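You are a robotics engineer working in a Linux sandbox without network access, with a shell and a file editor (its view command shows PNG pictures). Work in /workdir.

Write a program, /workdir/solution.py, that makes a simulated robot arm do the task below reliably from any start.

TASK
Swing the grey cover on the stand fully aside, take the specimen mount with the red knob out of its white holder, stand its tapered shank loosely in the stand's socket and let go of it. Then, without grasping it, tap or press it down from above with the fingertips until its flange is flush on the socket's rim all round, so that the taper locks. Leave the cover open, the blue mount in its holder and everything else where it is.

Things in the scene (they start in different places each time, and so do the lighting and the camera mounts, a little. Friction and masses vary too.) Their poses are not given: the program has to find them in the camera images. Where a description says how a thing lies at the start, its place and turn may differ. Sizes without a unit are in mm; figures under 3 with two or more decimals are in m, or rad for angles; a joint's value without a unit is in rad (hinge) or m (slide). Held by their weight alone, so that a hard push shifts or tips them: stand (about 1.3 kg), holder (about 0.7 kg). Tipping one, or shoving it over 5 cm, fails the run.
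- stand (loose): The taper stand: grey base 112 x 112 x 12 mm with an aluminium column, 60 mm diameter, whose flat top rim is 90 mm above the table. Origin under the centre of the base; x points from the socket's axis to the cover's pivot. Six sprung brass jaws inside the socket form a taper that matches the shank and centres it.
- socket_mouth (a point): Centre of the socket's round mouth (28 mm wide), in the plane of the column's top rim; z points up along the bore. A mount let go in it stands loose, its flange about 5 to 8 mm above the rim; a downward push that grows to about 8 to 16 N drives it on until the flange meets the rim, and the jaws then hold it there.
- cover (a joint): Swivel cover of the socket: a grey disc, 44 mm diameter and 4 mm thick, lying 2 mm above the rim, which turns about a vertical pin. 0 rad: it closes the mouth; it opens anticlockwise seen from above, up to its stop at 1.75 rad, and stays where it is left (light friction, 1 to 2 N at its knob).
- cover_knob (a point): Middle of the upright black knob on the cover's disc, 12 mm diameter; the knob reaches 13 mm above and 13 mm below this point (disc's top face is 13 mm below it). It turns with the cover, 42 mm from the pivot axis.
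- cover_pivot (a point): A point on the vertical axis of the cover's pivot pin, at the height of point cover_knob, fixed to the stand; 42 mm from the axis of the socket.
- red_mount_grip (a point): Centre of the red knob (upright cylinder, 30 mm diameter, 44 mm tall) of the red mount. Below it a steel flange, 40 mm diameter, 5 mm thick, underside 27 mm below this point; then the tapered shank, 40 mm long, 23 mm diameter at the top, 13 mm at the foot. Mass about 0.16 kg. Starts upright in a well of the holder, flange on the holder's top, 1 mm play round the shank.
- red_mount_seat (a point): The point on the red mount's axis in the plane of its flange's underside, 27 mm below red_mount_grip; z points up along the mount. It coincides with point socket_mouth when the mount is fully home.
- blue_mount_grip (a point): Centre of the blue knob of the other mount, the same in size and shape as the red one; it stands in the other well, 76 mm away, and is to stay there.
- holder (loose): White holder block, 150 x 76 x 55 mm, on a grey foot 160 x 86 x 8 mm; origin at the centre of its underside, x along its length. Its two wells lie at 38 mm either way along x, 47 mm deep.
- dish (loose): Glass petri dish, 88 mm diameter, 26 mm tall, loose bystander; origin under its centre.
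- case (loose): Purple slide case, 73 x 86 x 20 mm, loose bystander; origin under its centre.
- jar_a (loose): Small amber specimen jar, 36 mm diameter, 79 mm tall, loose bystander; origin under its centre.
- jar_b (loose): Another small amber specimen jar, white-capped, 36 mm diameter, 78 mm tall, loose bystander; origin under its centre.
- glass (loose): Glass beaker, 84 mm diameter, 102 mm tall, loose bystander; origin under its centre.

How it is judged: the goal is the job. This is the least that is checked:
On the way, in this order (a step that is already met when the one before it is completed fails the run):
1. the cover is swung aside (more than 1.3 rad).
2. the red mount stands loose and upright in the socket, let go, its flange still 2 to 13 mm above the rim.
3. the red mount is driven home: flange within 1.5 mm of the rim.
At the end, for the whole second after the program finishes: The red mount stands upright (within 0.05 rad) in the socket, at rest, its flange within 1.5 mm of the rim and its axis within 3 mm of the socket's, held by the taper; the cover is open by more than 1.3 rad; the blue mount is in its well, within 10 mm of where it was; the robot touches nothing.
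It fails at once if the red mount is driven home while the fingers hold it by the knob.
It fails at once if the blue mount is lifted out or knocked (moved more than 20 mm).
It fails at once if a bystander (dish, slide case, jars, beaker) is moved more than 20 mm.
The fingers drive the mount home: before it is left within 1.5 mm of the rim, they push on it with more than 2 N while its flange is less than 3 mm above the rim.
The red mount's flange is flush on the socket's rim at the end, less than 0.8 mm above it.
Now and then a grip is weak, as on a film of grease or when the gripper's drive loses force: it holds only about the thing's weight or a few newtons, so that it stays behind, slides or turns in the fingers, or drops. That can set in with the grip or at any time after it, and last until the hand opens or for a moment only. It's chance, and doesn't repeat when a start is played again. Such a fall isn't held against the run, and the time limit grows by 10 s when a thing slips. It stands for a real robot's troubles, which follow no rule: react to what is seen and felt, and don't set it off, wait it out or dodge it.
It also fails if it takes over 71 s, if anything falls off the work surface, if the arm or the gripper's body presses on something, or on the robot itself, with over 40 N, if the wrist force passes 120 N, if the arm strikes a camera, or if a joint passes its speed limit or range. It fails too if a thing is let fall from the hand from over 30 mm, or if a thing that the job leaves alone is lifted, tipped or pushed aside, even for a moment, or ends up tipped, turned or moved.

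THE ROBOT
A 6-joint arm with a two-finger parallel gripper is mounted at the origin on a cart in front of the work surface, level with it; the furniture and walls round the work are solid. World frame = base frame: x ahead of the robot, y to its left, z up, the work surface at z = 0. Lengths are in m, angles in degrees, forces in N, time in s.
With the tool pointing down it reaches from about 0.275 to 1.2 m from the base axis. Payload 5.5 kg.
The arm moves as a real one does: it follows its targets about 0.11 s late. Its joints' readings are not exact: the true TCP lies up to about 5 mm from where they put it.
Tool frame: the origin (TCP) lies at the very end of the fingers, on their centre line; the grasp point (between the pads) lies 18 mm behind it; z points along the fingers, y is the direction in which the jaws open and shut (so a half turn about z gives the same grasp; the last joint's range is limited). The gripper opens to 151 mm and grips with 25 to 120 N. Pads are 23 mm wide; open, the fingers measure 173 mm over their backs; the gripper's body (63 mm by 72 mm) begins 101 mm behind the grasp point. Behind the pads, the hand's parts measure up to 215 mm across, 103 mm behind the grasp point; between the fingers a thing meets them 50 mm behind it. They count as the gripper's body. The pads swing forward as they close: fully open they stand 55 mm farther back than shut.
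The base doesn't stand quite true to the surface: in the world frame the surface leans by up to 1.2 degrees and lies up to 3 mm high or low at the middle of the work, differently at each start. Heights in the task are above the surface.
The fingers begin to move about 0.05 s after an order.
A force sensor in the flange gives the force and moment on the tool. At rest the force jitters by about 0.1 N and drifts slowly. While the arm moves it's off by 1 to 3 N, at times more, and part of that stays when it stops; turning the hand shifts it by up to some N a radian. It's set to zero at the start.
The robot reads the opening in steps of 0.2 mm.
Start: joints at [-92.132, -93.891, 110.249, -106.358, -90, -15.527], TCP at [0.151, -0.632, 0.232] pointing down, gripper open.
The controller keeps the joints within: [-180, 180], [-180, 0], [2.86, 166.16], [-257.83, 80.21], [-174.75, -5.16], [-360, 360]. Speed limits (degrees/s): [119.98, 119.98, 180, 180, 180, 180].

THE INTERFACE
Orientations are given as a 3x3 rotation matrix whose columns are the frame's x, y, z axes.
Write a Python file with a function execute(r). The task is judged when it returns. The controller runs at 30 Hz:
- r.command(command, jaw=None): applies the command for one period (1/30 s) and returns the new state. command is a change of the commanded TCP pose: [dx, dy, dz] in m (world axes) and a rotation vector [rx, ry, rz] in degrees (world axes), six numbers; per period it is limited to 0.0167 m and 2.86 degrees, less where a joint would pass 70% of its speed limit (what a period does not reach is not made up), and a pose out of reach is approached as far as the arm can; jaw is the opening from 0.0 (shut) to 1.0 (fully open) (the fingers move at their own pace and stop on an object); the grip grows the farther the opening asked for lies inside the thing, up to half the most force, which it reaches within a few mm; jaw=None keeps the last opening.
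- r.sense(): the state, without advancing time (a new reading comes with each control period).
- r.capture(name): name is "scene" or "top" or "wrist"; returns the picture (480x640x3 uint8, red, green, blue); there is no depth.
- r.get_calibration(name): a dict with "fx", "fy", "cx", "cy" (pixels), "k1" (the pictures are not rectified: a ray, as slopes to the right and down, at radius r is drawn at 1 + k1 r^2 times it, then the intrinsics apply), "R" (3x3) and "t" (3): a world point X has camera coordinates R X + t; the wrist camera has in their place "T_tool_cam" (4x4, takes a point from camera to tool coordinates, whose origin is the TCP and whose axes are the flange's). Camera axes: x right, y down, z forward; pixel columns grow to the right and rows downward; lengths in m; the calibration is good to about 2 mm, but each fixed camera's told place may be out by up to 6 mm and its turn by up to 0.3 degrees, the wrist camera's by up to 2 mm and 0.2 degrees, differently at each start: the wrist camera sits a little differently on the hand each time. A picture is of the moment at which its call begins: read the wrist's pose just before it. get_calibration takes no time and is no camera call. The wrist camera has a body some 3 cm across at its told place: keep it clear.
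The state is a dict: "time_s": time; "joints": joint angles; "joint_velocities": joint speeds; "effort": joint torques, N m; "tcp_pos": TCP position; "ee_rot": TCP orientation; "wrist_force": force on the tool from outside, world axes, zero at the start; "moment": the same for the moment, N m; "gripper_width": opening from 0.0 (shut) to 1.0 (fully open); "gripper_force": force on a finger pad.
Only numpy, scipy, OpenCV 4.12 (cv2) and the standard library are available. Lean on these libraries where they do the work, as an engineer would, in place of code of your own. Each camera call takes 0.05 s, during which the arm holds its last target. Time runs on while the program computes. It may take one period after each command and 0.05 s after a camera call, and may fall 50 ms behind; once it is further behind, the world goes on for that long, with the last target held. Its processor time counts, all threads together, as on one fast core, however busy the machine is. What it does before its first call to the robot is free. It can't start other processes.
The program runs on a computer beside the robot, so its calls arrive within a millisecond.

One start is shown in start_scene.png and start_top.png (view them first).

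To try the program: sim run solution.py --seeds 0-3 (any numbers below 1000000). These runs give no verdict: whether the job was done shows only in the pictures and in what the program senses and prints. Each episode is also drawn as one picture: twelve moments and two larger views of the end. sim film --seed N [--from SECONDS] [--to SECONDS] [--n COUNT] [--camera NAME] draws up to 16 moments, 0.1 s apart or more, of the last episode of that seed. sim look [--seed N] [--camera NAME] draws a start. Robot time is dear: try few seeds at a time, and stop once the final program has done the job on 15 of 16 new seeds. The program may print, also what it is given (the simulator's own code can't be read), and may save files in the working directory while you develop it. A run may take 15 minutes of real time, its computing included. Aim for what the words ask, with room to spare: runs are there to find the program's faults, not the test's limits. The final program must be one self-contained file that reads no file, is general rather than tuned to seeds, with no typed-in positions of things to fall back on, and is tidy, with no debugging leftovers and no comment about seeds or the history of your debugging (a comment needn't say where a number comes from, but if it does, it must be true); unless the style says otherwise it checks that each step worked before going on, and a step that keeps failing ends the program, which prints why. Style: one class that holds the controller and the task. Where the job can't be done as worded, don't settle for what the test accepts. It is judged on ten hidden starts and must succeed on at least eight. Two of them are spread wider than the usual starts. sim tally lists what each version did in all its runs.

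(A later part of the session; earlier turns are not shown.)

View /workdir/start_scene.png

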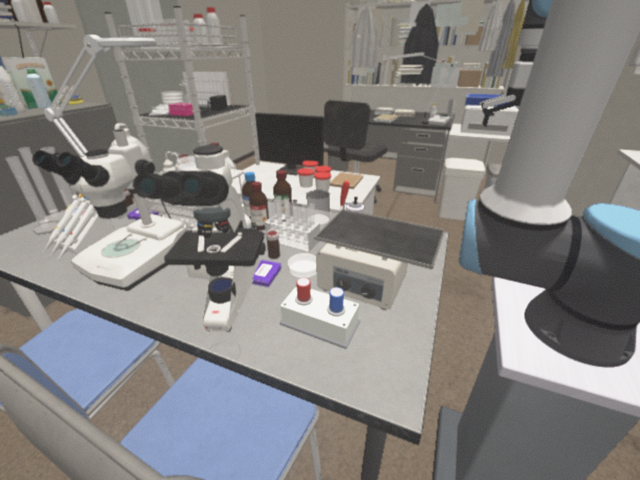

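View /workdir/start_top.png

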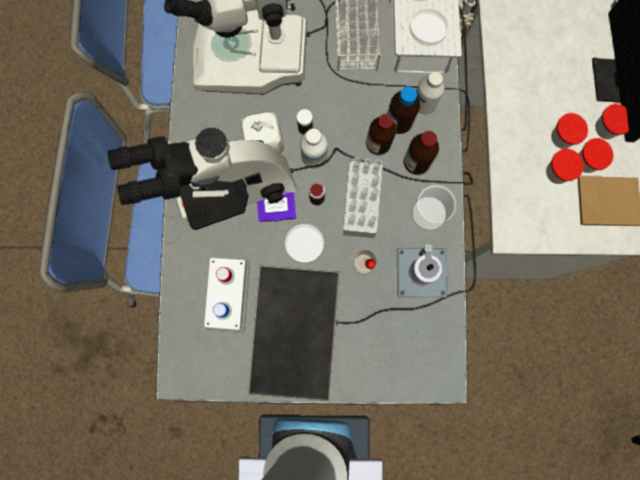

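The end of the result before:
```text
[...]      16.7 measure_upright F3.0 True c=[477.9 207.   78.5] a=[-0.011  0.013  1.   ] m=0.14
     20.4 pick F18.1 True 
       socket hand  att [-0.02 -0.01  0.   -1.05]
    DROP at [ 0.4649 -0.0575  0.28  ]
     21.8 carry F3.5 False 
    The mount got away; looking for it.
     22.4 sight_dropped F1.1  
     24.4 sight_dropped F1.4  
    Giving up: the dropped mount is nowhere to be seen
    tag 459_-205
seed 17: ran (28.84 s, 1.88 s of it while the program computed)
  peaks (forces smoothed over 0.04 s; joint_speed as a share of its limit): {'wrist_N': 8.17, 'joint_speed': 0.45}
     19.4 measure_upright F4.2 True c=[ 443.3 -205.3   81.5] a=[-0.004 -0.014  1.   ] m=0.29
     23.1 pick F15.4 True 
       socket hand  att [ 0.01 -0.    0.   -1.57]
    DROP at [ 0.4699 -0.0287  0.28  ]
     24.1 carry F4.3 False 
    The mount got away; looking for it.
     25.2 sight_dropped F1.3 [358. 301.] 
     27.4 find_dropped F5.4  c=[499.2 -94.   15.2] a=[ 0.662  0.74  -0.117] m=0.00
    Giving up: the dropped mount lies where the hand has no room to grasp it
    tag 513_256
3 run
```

```bash
cd /workdir; python3 - <<'E'
import pickle,cv2,numpy as np
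def W(t): return [v[3].image for v in pickle.load(open(f'd/run_{t}.pk','rb'))[1]]
a=W('459_-205');b=W('513_256')
cv2.imwrite('m.png',np.hstack([a[0],a[-1],b[-1]])[...,::-1])
E
sim film --seed 14 --from 21.6 --to 23.8 --n 12 --camera wrist
```

View /workdir/m.png

```text
picture: /workdir/pics/part_2_14.png
```

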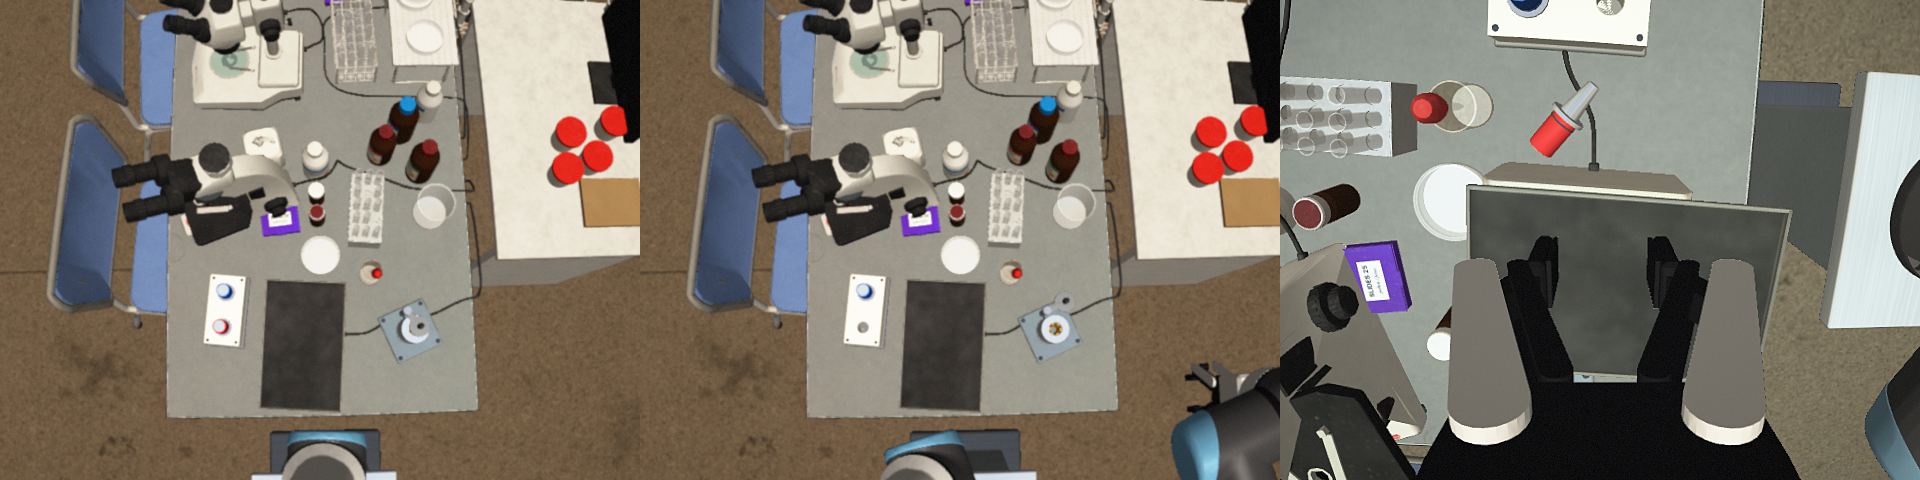

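```bash
cd /workdir; sed -n '/^def nudged/,/def find_dropped/p' solution.py; wc -l solution.py
```

```text
def nudged(knob, p):
    """The knob's centre and axis, shifted by p[:3] mm and tilted by p[3:] degrees."""
    return SimpleNamespace(centre=knob.centre + 0.001 * p[:3],
                           axis=unit(knob.axis + np.radians(p[3:]) @ across(knob.axis)))


def fit_knob(views, outlines, guess, axis_slack):
    """The knob's centre and axis that give these outlines, and the misfit in pixels."""
    def misfit(p):
        knob = nudged(guess, p)
        c, a = knob.centre, knob.axis
        ring = fan(48) @ across(a)
        body = np.vstack([c + KNOB_RADIUS * ring + z * a for z in (RED_FOOT_Z, KNOB_HALF)])
        cap = c + CAP_RADIUS * ring + CAP_Z * a
        gaps = []
        for view, outline in zip(views, outlines):
            gaps += [(project(view, points) @ OUTLINE.T).max(0) - seen
                     for points, seen in zip((body, cap), outline) if seen is not None]
        return np.concatenate(gaps + [np.radians(p[3:]) / axis_slack])

    fit = least_squares(misfit, np.zeros(5), loss="soft_l1", f_scale=0.5, max_nfev=30)
    knob = nudged(guess, fit.x)
    knob.misfit = np.abs(fit.fun).mean()
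    return knob


def side_edges(knob, view):
    """Points and tangents of the edges of a mount seen from its side: the shank's sides, the near arcs."""
    side = unit(np.cross(knob.axis, view.eye - knob.centre))
    facing = np.cross(side, knob.axis)
    along = np.linspace(0.25, 0.9, 12)[:, None]
    spine = (SEAT_Z + along * (FOOT_Z - SEAT_Z)) * knob.axis
    radii = SHANK_RADII[0] + along * (SHANK_RADII[1] - SHANK_RADII[0])
    points, tangents = [spine + radii * side, spine - radii * side], [np.tile(knob.axis, (24, 1))]
    for z, radius, span, count in ((KNOB_HALF, KNOB_RADIUS, 0.9, 12), (RED_FOOT_Z, KNOB_RADIUS, 0.9, 12),
                                   (-KNOB_HALF, FLANGE_RADIUS, 1.5, 20), (SEAT_Z, FLANGE_RADIUS, 1.5, 20),
                                   (FOOT_Z, SHANK_RADII[1], 1.2, 8)):
        a = np.linspace(-span, span, count)[:, None]
        points.append(z * knob.axis + radius * (np.cos(a) * facing + np.sin(a) * side))
        tangents.append(np.cos(a) * side - np.sin(a) * facing)
    return knob.centre + np.vstack(points), np.vstack(tangents)


def seen_from_side(knob, view):
    return angle_between(knob.axis, view.eye - knob.centre) > 0.75


def fit_from_side(views, guess):
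    """The knob's centre and axis from the whole mount's edges, and the share of them that was found."""
    p, found = fit_edges(views, lambda p, view: side_edges(nudged(guess, p), view), 5)
    knob = nudged(guess, p)
    knob.found = found.mean()
    return knob


def fit_fallen_knob(views, outlines, centre):
    """The knob's pose when its axis may point anywhere; the shank tells its two ends apart."""
    axes = [UP] + [heading(a) for a in np.arange(8) * np.pi / 4]
    fits = [fit_knob(views, outlines, SimpleNamespace(centre=centre, axis=axis), 1.0) for axis in axes]
    best = min(fits, key=lambda fit: fit.misfit)
    if abs(best.axis[2]) > 0.6:
        return best
    level = unit(best.axis * [1, 1, 0])
    guesses = [fit_knob(views, outlines, SimpleNamespace(centre=best.centre, axis=axis), 0.01)
               for axis in (level, -level)]
    return max((fit_from_side(views, guess) for guess in guesses + [best]), key=lambda fit: fit.found)


# ---------------------------------------------------------------- controller and task

class MountSeater:
    """Drives the arm through the job. A step that keeps failing raises RuntimeError."""

    def __init__(self, robot):
        self.robot = robot
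        self.state = robot.sense()
        self.pos = np.array(self.state["tcp_pos"])      # commanded pose
        self.rot = np.array(self.state["ee_rot"])
        self.jaw = None
        self.force_zero = np.zeros(3)
        self.camera_shift = np.zeros(3)
        self.first_top = None       # the top camera's view before anything was moved
        self.top_shift = None       # from the top camera's places to the wrist camera's
        self.clearance = None       # see clearance_map
        self.posts = []             # smaller things to keep clear of: (place, radius, height)
        self.well = None            # where the red knob stood at the start
        self.stand = None           # see stand_frame
        self.mount = None           # the red knob's centre and axis; None while it is lost or held
        self.fallen_views = None    # wrist views of the mount, while it is known not to be upright
        self.held = None            # the same in the tool frame, while it is in the hand
        self.held_outline = None    # its outline in the wrist camera when that pose was taken

    # ---- motion

    def step(self, pos=None, rot=None):
        """Command one period towards the pose; without one, hold still."""
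        pos = self.pos if pos is None else pos
        rot = self.rot if rot is None else rot
        turn = Rotation.from_matrix(rot @ self.rot.T).as_rotvec(degrees=True)
        self.state = self.robot.command(np.concatenate([pos - self.pos, turn]), self.jaw)
        self.pos, self.rot = pos, rot

    def hold(self, seconds):
        for _ in range(round(seconds * RATE)):
            self.step()

    def set_opening(self, width):
        self.jaw = width / JAW_SPAN

    def opening(self):
        return self.state["gripper_width"] * JAW_SPAN

    def force(self):
        return self.state["wrist_force"] - self.force_zero

    def zero_force(self):
        readings = []
        for _ in range(4):
            self.step()
            readings.append(self.state["wrist_force"])
        self.force_zero = np.mean(readings, axis=0)

    def move(self, pos, rot=None, speed=0.33, max_force=18.0, stop=None):
        """Move in a straight line. False if a contact or stop() cut the move short."""
        start, attitude = self.pos, lean_and_yaw(self.rot)
        turn = np.zeros(4) if rot is None else lean_and_yaw(rot) - attitude
        length, angle = np.linalg.norm(pos - start), np.linalg.norm(turn[:3]) * 1.5 + abs(turn[3])
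        seconds = max(1.5 * length / speed, 2.0 * np.sqrt(length), 1.15 * angle, 0.9 * np.sqrt(angle), 0.1)
        for u in ease(np.linspace(0, 1, int(seconds * RATE) + 2)[1:]):
            now = attitude + u * turn
            self.step(start + u * (pos - start), Rotation.from_rotvec(now[:3]).as_matrix() @ hand_down(now[3]))
            if np.linalg.norm(self.force()) > max_force:
                self.yield_to_contact()
                return False
            if stop is not None and stop():
                return False
        return True

    def yield_to_contact(self):
        """Take the target back to where the arm, which lags behind it, met the obstacle."""
        met = np.array(self.state["tcp_pos"])
        for _ in range(4):
            self.step(self.pos + np.clip(met - self.pos, -0.008, 0.008))

    def go(self, pos, rot=None, speed=0.33):
        """A move through what should be free space."""
        if not self.move(pos, rot, speed):
            raise RuntimeError("the hand ran into something")

    def settle(self):
        """Wait for the arm to arrive, and make up for what the speed limits took off its way."""
        pos, rot = self.pos, self.rot
        for _ in range(14):
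            self.step()
            if np.linalg.norm(self.state["tcp_pos"] - pos) < 0.00015:
                return
        if np.linalg.norm(self.force()) < 10 and np.linalg.norm(self.state["tcp_pos"] - pos) > 0.001:
            self.pos, self.rot = np.array(self.state["tcp_pos"]), np.array(self.state["ee_rot"])
            self.go(pos, rot, speed=0.1)
            self.hold(0.25)

    def feed(self, axis, speed, give):
        """One period of sinking along axis while giving way to sideways forces (give in m/s per N)."""
        sideways = self.force() - (self.force() @ axis) * axis
        self.step(self.pos + (give * sideways - speed * axis) / RATE)

    def rise(self):
        if self.pos[2] < TRAVEL_Z - 0.02:
            self.go(np.append(self.pos[:2], TRAVEL_Z))

    def travel(self, pos, rot):
        """Go to the pose; if it is far or needs a big turn, over the top of everything on the bench."""
        turn = lean_and_yaw(rot) - lean_and_yaw(self.rot)
        if np.linalg.norm((pos - self.pos)[:2]) > 0.1 or np.linalg.norm(turn) > 0.6:
            self.rise()
            self.go(np.append(pos[:2], max(pos[2], TRAVEL_Z)), rot)
        self.go(pos, rot)

    def descend_to(self, pos, rot):
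        """Go down among the things on the bench, slowly enough to stop at a touch."""
        self.rise()
        self.go(np.append(pos[:2], max(pos[2], TRAVEL_Z)), rot)
        self.settle()
        self.zero_force()
        if not self.move(pos, speed=0.14, max_force=7):
            self.go(self.pos + 0.02 * UP, speed=0.05)
            raise RuntimeError("something is in the hand's way to the dropped mount")
        self.settle()

    # ---- room for the hand

    def beside_fittings(self, points):
        cells = [(points[:, k] - BENCH[k][0]) / CELL for k in (0, 1)]
        return ndimage.map_coordinates(self.clearance, cells, order=1, cval=0.1)

    def room(self, pos, rot):
        """Rough least distance between the hand, in this pose, and what stands round it."""
        points = pos + HAND_POINTS @ rot.T
        x, y, z = points.T
        gaps = [z, np.maximum(self.beside_fittings(points), z - FITTINGS_Z),
                np.max([CORNER_X - x, CORNER_Y - y, z - CORNER_Z], axis=0)]
        origin, axes = stand_frame(self.stand)
        stand = [(origin, RIM_RADIUS, RIM_HEIGHT), (origin + axes @ peg_place(self.stand[6]), 0.01, 0.122)]
        gaps += [np.maximum(np.linalg.norm((points - place)[:, :2], axis=1) - radius, z - height)
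                 for place, radius, height in self.posts + stand]
        wrist = pos - WRIST_BACK * rot[:, 2]
        cal = self.robot.get_calibration("scene")
        to_camera = wrist + np.array(cal["R"]).T @ cal["t"]
        return min(np.min(gaps), np.hypot(*wrist[:2]) - MIN_WRIST_REACH + 0.02, np.hypot(*to_camera[:2]) - 0.2)

    def roomiest(self, poses, cost=lambda rot: 0.0):
        """Of the poses with enough room, or else the most, the one nearest to the hand's usual yaw."""
        return max(poses, key=lambda pose: min(self.room(*pose), 0.02) - cost(pose[1])
                   - 0.002 * abs(lean_and_yaw(pose[1])[3] - HAND_YAW))

    def roomy_hand(self, pos):
        """Orientation for the downward hand at pos."""
        return self.roomiest([(pos, hand_down(yaw)) for yaw in HAND_YAWS])[1]

    # ---- pictures

    def top_view(self):
        cal = self.robot.get_calibration("top")
        rot = np.array(cal["R"])
        return make_view(self.robot.capture("top"), cal, rot, -rot.T @ cal["t"])

    def wrist_view(self, in_tool_frame=False):
        cal = self.robot.get_calibration("wrist")
        mount = np.array(cal["T_tool_cam"])
        rot, eye = mount[:3, :3], mount[:3, 3] + self.camera_shift
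        if not in_tool_frame:
            state = self.robot.sense()
            rot, eye = state["ee_rot"] @ rot, state["tcp_pos"] + state["ee_rot"] @ eye
        return make_view(self.robot.capture("wrist"), cal, rot.T, eye)

    def look_from(self, pos, rot):
        self.travel(pos, rot)
        self.settle()
        return self.wrist_view()

    def look_at(self, point, height, back):
        """Wrist picture with the TCP height above the point and back from it, away from the camera."""
        return self.look_from(point + height * UP - back * heading(HAND_YAW), hand_down())

    def centre_camera(self):
        """Correct the wrist camera's sideways place by where it sees the shut fingertips."""
        view = self.wrist_view(in_tool_frame=True)
        ys = np.arange(-0.02, 0.02, 0.0001)
        line = np.column_stack([np.full_like(ys, TIP_HALF[0]), ys, np.full_like(ys, -0.010)])
        grey = sample(view.image, project(view, line)[None])[0].max(1)
        dark = ys[grey < (np.median(grey[150:250]) + min(grey[0], grey[-1])) / 2]
        if len(dark) and 0.018 < np.ptp(dark) < 0.03 and abs(dark[0] + dark[-1]) < 0.008:
            self.camera_shift[1] -= (dark[0] + dark[-1]) / 2

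    # ---- the stand and its cover

    def find_things(self):
        self.set_opening(0.0)
        top = self.first_top = self.top_view()
        knobs = search_mounts(top)
        if knobs is None:
            raise RuntimeError("the red and blue mounts are not in the top camera's picture")
        red, blue = knobs
        self.well, self.mount = red, SimpleNamespace(centre=red, axis=UP)
        self.clearance = clearance_map(top)
        self.posts = [(blue, 0.02, blue[2] + KNOB_HALF)]
        self.posts += [(knob, 0.05, HOLDER_HEIGHT) for knob in knobs]
        self.posts += [(on_level(top, middle, 0.15), 0.025, 0.22) for _, middle in red_patches(top.image, 20)
                       if np.linalg.norm(middle - project(top, red)) > 12]
        mouth = rough = search_stand(top, BENCH)[0]
        for height, back in ((0.11, 0.05), (0.15, 0.04), (0.09, 0.04)):
            view = self.look_at(mouth, height, back)
            if not self.camera_shift.any():
                self.centre_camera()
                view = self.wrist_view()
            mouth, yaw = search_stand(view, [np.arange(c - 0.11, c + 0.11, CELL) for c in mouth[:2]])
            guesses = search_cover(view, np.append(mouth, [0, 0, yaw, 0]), range(4))
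            self.stand, seen = max((fit_stand([view], q) for q in guesses),
                                   key=lambda fit: sum(fit[1].values()))
            if min(seen.values()) > 0.4:
                self.top_shift = (self.stand[:3] - rough) * [1, 1, 0]
                return
        raise RuntimeError("the stand was not recognised")

    def survey_stand(self):
        """Measure the stand and its cover anew, from two places."""
        mouth = self.stand[:3]
        for lift in (0.0, 0.03):
            views = [self.look_at(mouth, 0.06 + lift, 0.025), self.look_at(mouth, 0.10 + lift, 0.07)]
            q = search_cover(views[1], self.stand, [0])[0]
            q, seen = fit_stand(views, q, with_mouth=q[6] > 1.0)
            if min(seen.values()) > 0.35:
                self.stand = q
                return
        raise RuntimeError("the stand was not recognised after pushing its cover")

    def push_cover(self):
        """Push the cover's knob along its arc with one flat side of the shut fingertips after another."""
        origin, axes = stand_frame(self.stand)
        yaw, angle = self.stand[5:]
        skew = (yaw + np.pi / 4) % (np.pi / 2) - np.pi / 4
        hand_yaw = HAND_YAW + skew - np.clip(skew, -0.35, 0.35)
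        # The hand leans back from the way the cover goes, so that its links stay over the stand.
        rot = turn_onto(UP, UP - 0.25 * heading(yaw - 1.0)) @ hand_down(hand_yaw)
        way = yaw - np.pi / 2 - hand_yaw            # the shut cover's way, from the tool's x axis
        gap, last_push = 0.006, None
        while angle < COVER_GOAL:
            side = round((way + angle - 0.1) / (np.pi / 2))
            push = heading(hand_yaw + side * np.pi / 2)
            behind = -(PEG_RADIUS + TIP_HALF[side % 2]) * push
            end = min(COVER_GOAL, side * np.pi / 2 + 0.95 - way)
            angles = np.linspace(angle, end, int((end - angle) / 0.025) + 2)
            path = origin + np.array([peg_place(a) for a in angles]) @ axes.T
            # Sliding a little ahead of the rolling knob makes friction help it along its arc.
            along = np.cross(UP, push)
            slide = 0.35 * path @ along - PEG_RADIUS * angles
            path += behind + np.outer(slide - (slide.min() + slide.max()) / 2, along)
            start = path[0] - gap * push
            if last_push is None:
                self.go(start + 0.025 * UP, rot)
                self.settle()
                self.zero_force()
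            else:
                self.move(self.pos - gap * last_push, max_force=8)
                self.move(start - 0.022 * last_push, max_force=8)
            if not self.move(start, speed=0.08, max_force=8):
                break
            self.move(start + gap * push, speed=0.03, max_force=8)
            for point in path[1:]:
                self.step(point)
                if np.linalg.norm(self.force()) > 7:
                    self.yield_to_contact()
                    end = COVER_GOAL
                    break
            self.hold(0.15)
            angle, last_push = end, push
        self.go(self.pos - 0.003 * push)
        self.go(self.pos + 0.03 * UP)

    def open_cover(self):
        for _ in range(3):
            self.push_cover()
            self.survey_stand()
            if self.stand[6] > COVER_OPEN:
                return
        raise RuntimeError("the cover does not open")

    # ---- finding and measuring the mount

    def measure_upright(self, centre):
        """Measure the red knob, expected upright near centre, from two places. False if it is not there."""
        self.mount = None
        self.set_opening(JAW_AROUND_KNOB)
        rot = self.roomy_hand(centre - GRIP_DEPTH * UP)
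        aside = self.roomiest([(centre + 0.115 * UP + 0.05 * way, rot)
                               for way in (-rot[:, 0], rot[:, 1], -rot[:, 1])])[0] - centre
        guess = SimpleNamespace(centre=centre, axis=stand_frame(self.stand)[1][:, 2])
        views, caps = [], []
        for offset in (aside, 0.05 * UP):
            views.append(self.look_from(guess.centre + offset, rot))
            outline = knob_outline(views[-1], guess.centre, 0.035)
            if outline is None or outline[1] is None:
                return False
            caps.append((None, outline[1]))         # glare can pale the knob's side, but never hides its cap
            knob = fit_knob(views, caps, guess, 0.002)
            if knob.misfit > 1.3:
                return False
            guess.centre = np.append(knob.centre[:2], centre[2])
        self.mount = knob
        return True

    def measure_in_hand(self):
        """Bring the knob's pose in the hand up to date. False if the fingers no longer hold it."""
        if self.empty_handed():
            self.held = None
            return False
        view = self.wrist_view(in_tool_frame=True)
        # The pads can cut the red ring in two when the knob has slid to their tips.
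        outline = knob_outline(view, self.held.centre, 0.032, pieces=not seen_from_side(self.held, view))
        if outline is None:
            return True
        if self.held_outline is None:
            self.held_outline = outline
            if angle_between(self.held.axis, view.eye - self.held.centre) > 1.35:   # all of its edges show
                knob = fit_from_side([view], self.held)
                self.held = knob if knob.found > 0.85 else self.held
        part = 0 if seen_from_side(self.held, view) or outline[1] is None or self.held_outline[1] is None else 1
        if np.abs(outline[part] - self.held_outline[part]).max() < 2.0:
            return True             # it has not moved, and one view gives a poorer pose than the one known
        knob = fit_knob([view], [outline], self.held, 0.5)
        if seen_from_side(knob, view):
            knob = max((fit_from_side([view], guess) for guess in (self.held, knob)), key=lambda fit: fit.found)
            trusted = knob.found > 0.45
        else:
            trusted = knob.misfit < 1.5
        if trusted:
            self.held, self.held_outline = knob, outline
        return True

    def on_bench(self, pixel):
        return all(axis[0] < c < axis[-1] for axis, c in zip(BENCH, on_level(self.first_top, pixel, 0.05)))

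    def new_red_pixel(self):
        """Where the top camera sees red on the bench that is not one of the other red things."""
        before = self.first_top
        others = [middle for _, middle in red_patches(before.image, 6)
                  if np.linalg.norm(middle - project(before, self.well)) > 12]
        patches = [(mask.sum(), middle) for mask, middle in red_patches(self.top_view().image, 12)
                   if self.on_bench(middle) and all(np.linalg.norm(middle - other) > 7 for other in others)]
        return max(patches, key=lambda patch: patch[0])[1] if patches else None

    def new_disc_pixel(self):
        """Where the top camera sees something new of the flange's size, away from stand and well."""
        before = self.first_top
        change = cv2.blur(cv2.absdiff(self.top_view().image, before.image).max(2), (3, 3))
        changed = ndimage.binary_opening(ndimage.binary_fill_holes(change > 18), iterations=4)
        _, _, stats, middles = cv2.connectedComponentsWithStats(np.uint8(changed))
        used = ((self.stand[:3], 38), (self.well, 15))
        discs = [(area, middle) for area, middle in zip(stats[1:, cv2.CC_STAT_AREA], middles[1:])
                 if 120 < area < 700 and self.on_bench(middle)
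                 and all(np.linalg.norm(middle - project(before, place)) > reach for place, reach in used)]
        return max(discs, key=lambda disc: disc[0])[1] if discs else None

    def sight_dropped(self):
        """The dropped mount's pixel in the top camera once it lies still; None if it is hidden."""
        pixel = self.new_red_pixel()
        for _ in range(12):
            self.hold(0.3)
            last, pixel = pixel, self.new_red_pixel()
            if pixel is None or (last is not None and np.linalg.norm(pixel - last) < 1.2):
                break
        return pixel

    def find_dropped(self):
1114 solution.py
```

```bash
cd /workdir; python3 - <<'E'
s=open('solution.py').read()
def rep(a,b):
    global s
    assert s.count(a)==1,(s.count(a),a)
    s=s.replace(a,b)
rep("""            self.rise()
            self.go(np.append(pos[:2], max(pos[2], TRAVEL_Z)), rot)
        self.go(pos, rot)
""","""            self.rise()
            line = np.linspace(self.pos[:2], pos[:2], 20)
            nearest = line[np.linalg.norm(line, axis=1).argmin()]
            if np.linalg.norm(nearest) < MIN_WRIST_REACH + 0.025:      # swing wide of the robot's base
                self.go(np.append((MIN_WRIST_REACH + 0.08) * unit(nearest), TRAVEL_Z))
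            self.go(np.append(pos[:2], max(pos[2], TRAVEL_Z)), rot)
        self.go(pos, rot)
""")
a="        self.fallen_views = None    # wrist views of the mount, while it is known not to be upright\n"
rep(a,"");rep("when that pose was taken\n","when that pose was taken\n"+a)
rep("# glare can pale the knob's side, but never hides its cap","# the cap stays clear when glare pales the knob's side")
rep("trusted = knob.found > 0.45","trusted = knob.found > 0.6")
open('solution.py','w').write(s)
E
sim run solution.py --seeds 200,1001-1007 2>&1 || true
```

```text
seed 200: ran (39.88 s, 0.94 s of it while the program computed)
  peaks (forces smoothed over 0.04 s; joint_speed as a share of its limit): {'wrist_N': 25.93, 'joint_speed': 0.49}
  printed:
    The mount is home and the cover is open.
seed 1001: ran (39.73 s, 0.7 s of it while the program computed)
  peaks (forces smoothed over 0.04 s; joint_speed as a share of its limit): {'wrist_N': 25.49, 'joint_speed': 0.45}
  printed:
    The mount is home and the cover is open.
seed 1002: ran (37.92 s, 0.65 s of it while the program computed)
  peaks (forces smoothed over 0.04 s; joint_speed as a share of its limit): {'wrist_N': 25.7, 'joint_speed': 0.35}
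  printed:
    The mount is home and the cover is open.
seed 1003: ran (40.58 s, 0.41 s of it while the program computed)
  peaks (forces smoothed over 0.04 s; joint_speed as a share of its limit): {'wrist_N': 25.67, 'joint_speed': 0.46}
  printed:
    The mount is home and the cover is open.
seed 1004: ran (40.12 s, 0.48 s of it while the program computed)
  peaks (forces smoothed over 0.04 s; joint_speed as a share of its limit): {'wrist_N': 25.45, 'joint_speed': 0.44}
  printed:
    The mount is home and the cover is open.
seed 1005: ran (40.78 s, 0.42 s of it while the program computed)
  peaks (forces smoothed over 0.04 s; joint_speed as a share of its limit): {'wrist_N': 25.28, 'joint_speed': 0.43}
  printed:
    The mount is home and the cover is open.
seed 1006: ran (46.54 s, 1.18 s of it while the program computed)
  peaks (forces smoothed over 0.04 s; joint_speed as a share of its limit): {'wrist_N': 26.2, 'joint_speed': 0.47}
  printed:
    The mount slips; setting it down to grip it again.
    The mount is home and the cover is open.
seed 1007: ran (39.84 s, 2.17 s of it while the program computed)
  peaks (forces smoothed over 0.04 s; joint_speed as a share of its limit): {'wrist_N': 25.9, 'joint_speed': 0.38}
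  printed:
    The mount is home and the cover is open.
seed 200 drawn, picture: /workdir/pics/film_48_200.png
seed 1001 drawn, picture: /workdir/pics/film_48_1001.png
seed 1002 drawn, picture: /workdir/pics/film_48_1002.png
seed 1003 drawn, picture: /workdir/pics/film_48_1003.png
seed 1004 drawn, picture: /workdir/pics/film_48_1004.png
seed 1005 drawn, picture: /workdir/pics/film_48_1005.png
seed 1006 drawn, picture: /workdir/pics/film_48_1006.png
seed 1007 drawn, picture: /workdir/pics/film_48_1007.png
8 run
```

```bash
cd /workdir; sim run solution.py --seeds 1008-1015 | grep -v "printed"; python3 - <<'E'
import cv2,glob,numpy as np
fs=[max(glob.glob(f'pics/film_*_{s}.png'),key=lambda f:int(f.split('_')[1])) for s in [200]+list(range(1001,1016))]
ims=[]
for f in fs:
    im=cv2.imread(f);w=im[675:,:600];t=im[675:,600:]
    a=np.hstack([w[10:260,200:400],t[170:420,130:480]]);cv2.putText(a,f.split('_')[-1][:-4],(3,245),0,.6,(0,255,0),2);ims.append(a)
cv2.imwrite('m.png',np.vstack([np.hstack(ims[i:i+4]) for i in range(0,16,4)]))
E
sim film --seed 1006 --from 18 --to 31 --n 16 --camera wrist; sim tally
```

View /workdir/m.png

```text
seed 1008: ran (38.55 s, 0.45 s of it while the program computed)
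  peaks (forces smoothed over 0.04 s; joint_speed as a share of its limit): {'wrist_N': 26.28, 'joint_speed': 0.55}
    The mount is home and the cover is open.
seed 1009: ran (39.38 s, 0.68 s of it while the program computed)
  peaks (forces smoothed over 0.04 s; joint_speed as a share of its limit): {'wrist_N': 26.43, 'joint_speed': 0.5}
    The mount is home and the cover is open.
seed 1010: ran (38.29 s, 0.89 s of it while the program computed)
  peaks (forces smoothed over 0.04 s; joint_speed as a share of its limit): {'wrist_N': 25.62, 'joint_speed': 0.61}
    The mount is home and the cover is open.
seed 1011: ran (38.85 s, 1.25 s of it while the program computed)
  peaks (forces smoothed over 0.04 s; joint_speed as a share of its limit): {'wrist_N': 26.3, 'joint_speed': 0.35}
    The mount is home and the cover is open.
seed 1012: ran (41.4 s, 0.9 s of it while the program computed)
  peaks (forces smoothed over 0.04 s; joint_speed as a share of its limit): {'wrist_N': 26.34, 'joint_speed': 0.45}
    The mount is home and the cover is open.
seed 1013: ran (41.43 s, 0.69 s of it while the program computed)
  peaks (forces smoothed over 0.04 s; joint_speed as a share of its limit): {'wrist_N': 25.08, 'joint_speed': 0.43}
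    The mount is home and the cover is open.
seed 1014: ran (38.67 s, 1.07 s of it while the program computed)
  peaks (forces smoothed over 0.04 s; joint_speed as a share of its limit): {'wrist_N': 25.61, 'joint_speed': 0.59}
    The mount is home and the cover is open.
seed 1015: ran (38.9 s, 1.0 s of it while the program computed)
  peaks (forces smoothed over 0.04 s; joint_speed as a share of its limit): {'wrist_N': 26.31, 'joint_speed': 0.39}
    The mount is home and the cover is open.
seed 1008 drawn, picture: /workdir/pics/film_56_1008.png
seed 1009 drawn, picture: /workdir/pics/film_56_1009.png
seed 1010 drawn, picture: /workdir/pics/film_56_1010.png
seed 1011 drawn, picture: /workdir/pics/film_56_1011.png
seed 1012 drawn, picture: /workdir/pics/film_56_1012.png
seed 1013 drawn, picture: /workdir/pics/film_56_1013.png
seed 1014 drawn, picture: /workdir/pics/film_56_1014.png
seed 1015 drawn, picture: /workdir/pics/film_56_1015.png
8 run
picture: /workdir/pics/part_3_1006.png
versions 1-3: 3 runs
version 4, dev.py: 5 runs, on seeds 1-5; peak wrist force 27 N, highest fall 2 mm, largest shift of a thing to be left alone 0 mm
version 5, devd.py: 1 runs, on seeds 4; peak wrist force 25 N, highest fall 38 mm, largest shift of a thing to be left alone 0 mm
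version 6, devd.py: 2 runs, on seeds 6-7; peak wrist force 50 N, highest fall 158 mm, largest shift of a thing to be left alone 1 mm
version 7, devd.py: 4 runs, on seeds 6-9; peak wrist force 123 N, highest fall 175 mm, largest shift of a thing to be left alone 3 mm
version 8, dev.py: 8 runs, on seeds 10-17; peak wrist force 27 N, highest fall 0 mm, largest shift of a thing to be left alone 0 mm
version 9, devd.py: 4 runs, on seeds 6-8,10; peak wrist force 25 N, highest fall 173 mm, largest shift of a thing to be left alone 0 mm
version 10, devw.py: 2 runs, on seeds 17-18; peak wrist force 25 N, highest fall 7 mm, largest shift of a thing to be left alone 0 mm
version 11, dev.py: 5 runs, on seeds 21,168,181,183,236; peak wrist force 26 N, highest fall 0 mm, largest shift of a thing to be left alone 0 mm
version 12, devw.py: 1 runs, on seeds 18; peak wrist force 27 N, highest fall 4 mm, largest shift of a thing to be left alone 0 mm
version 13, devd.py: 2 runs, on seeds 4,12; peak wrist force 12 N, highest fall 258 mm, largest shift of a thing to be left alone 0 mm
version 14, devd.py: 3 runs, on seeds 12,14,17; peak wrist force 26 N, highest fall 809 mm, largest shift of a thing to be left alone 19 mm
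version 15, solution.py as it stands: 16 runs, on seeds 200,1001-1015; peak wrist force 26 N, highest fall 0 mm, largest shift of a thing to be left alone 0 mm
```

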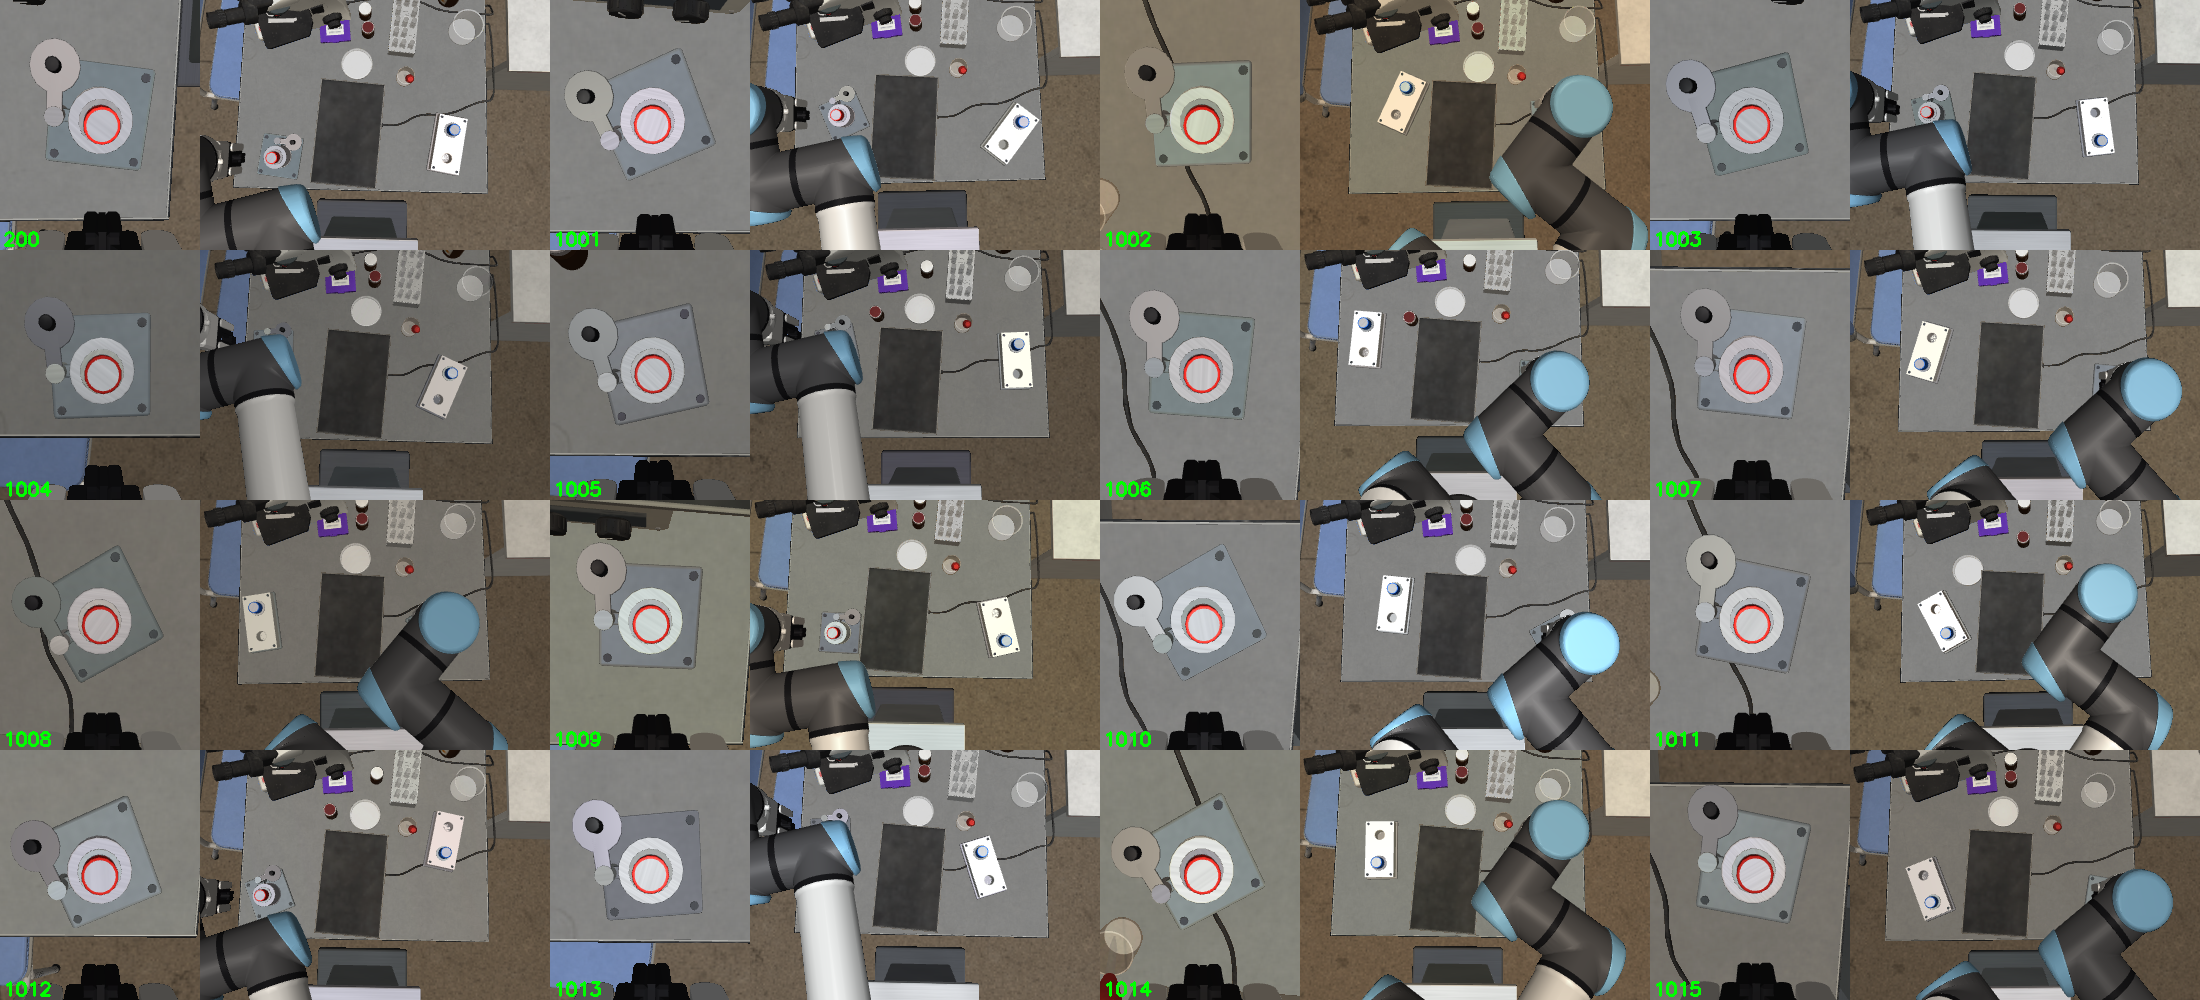

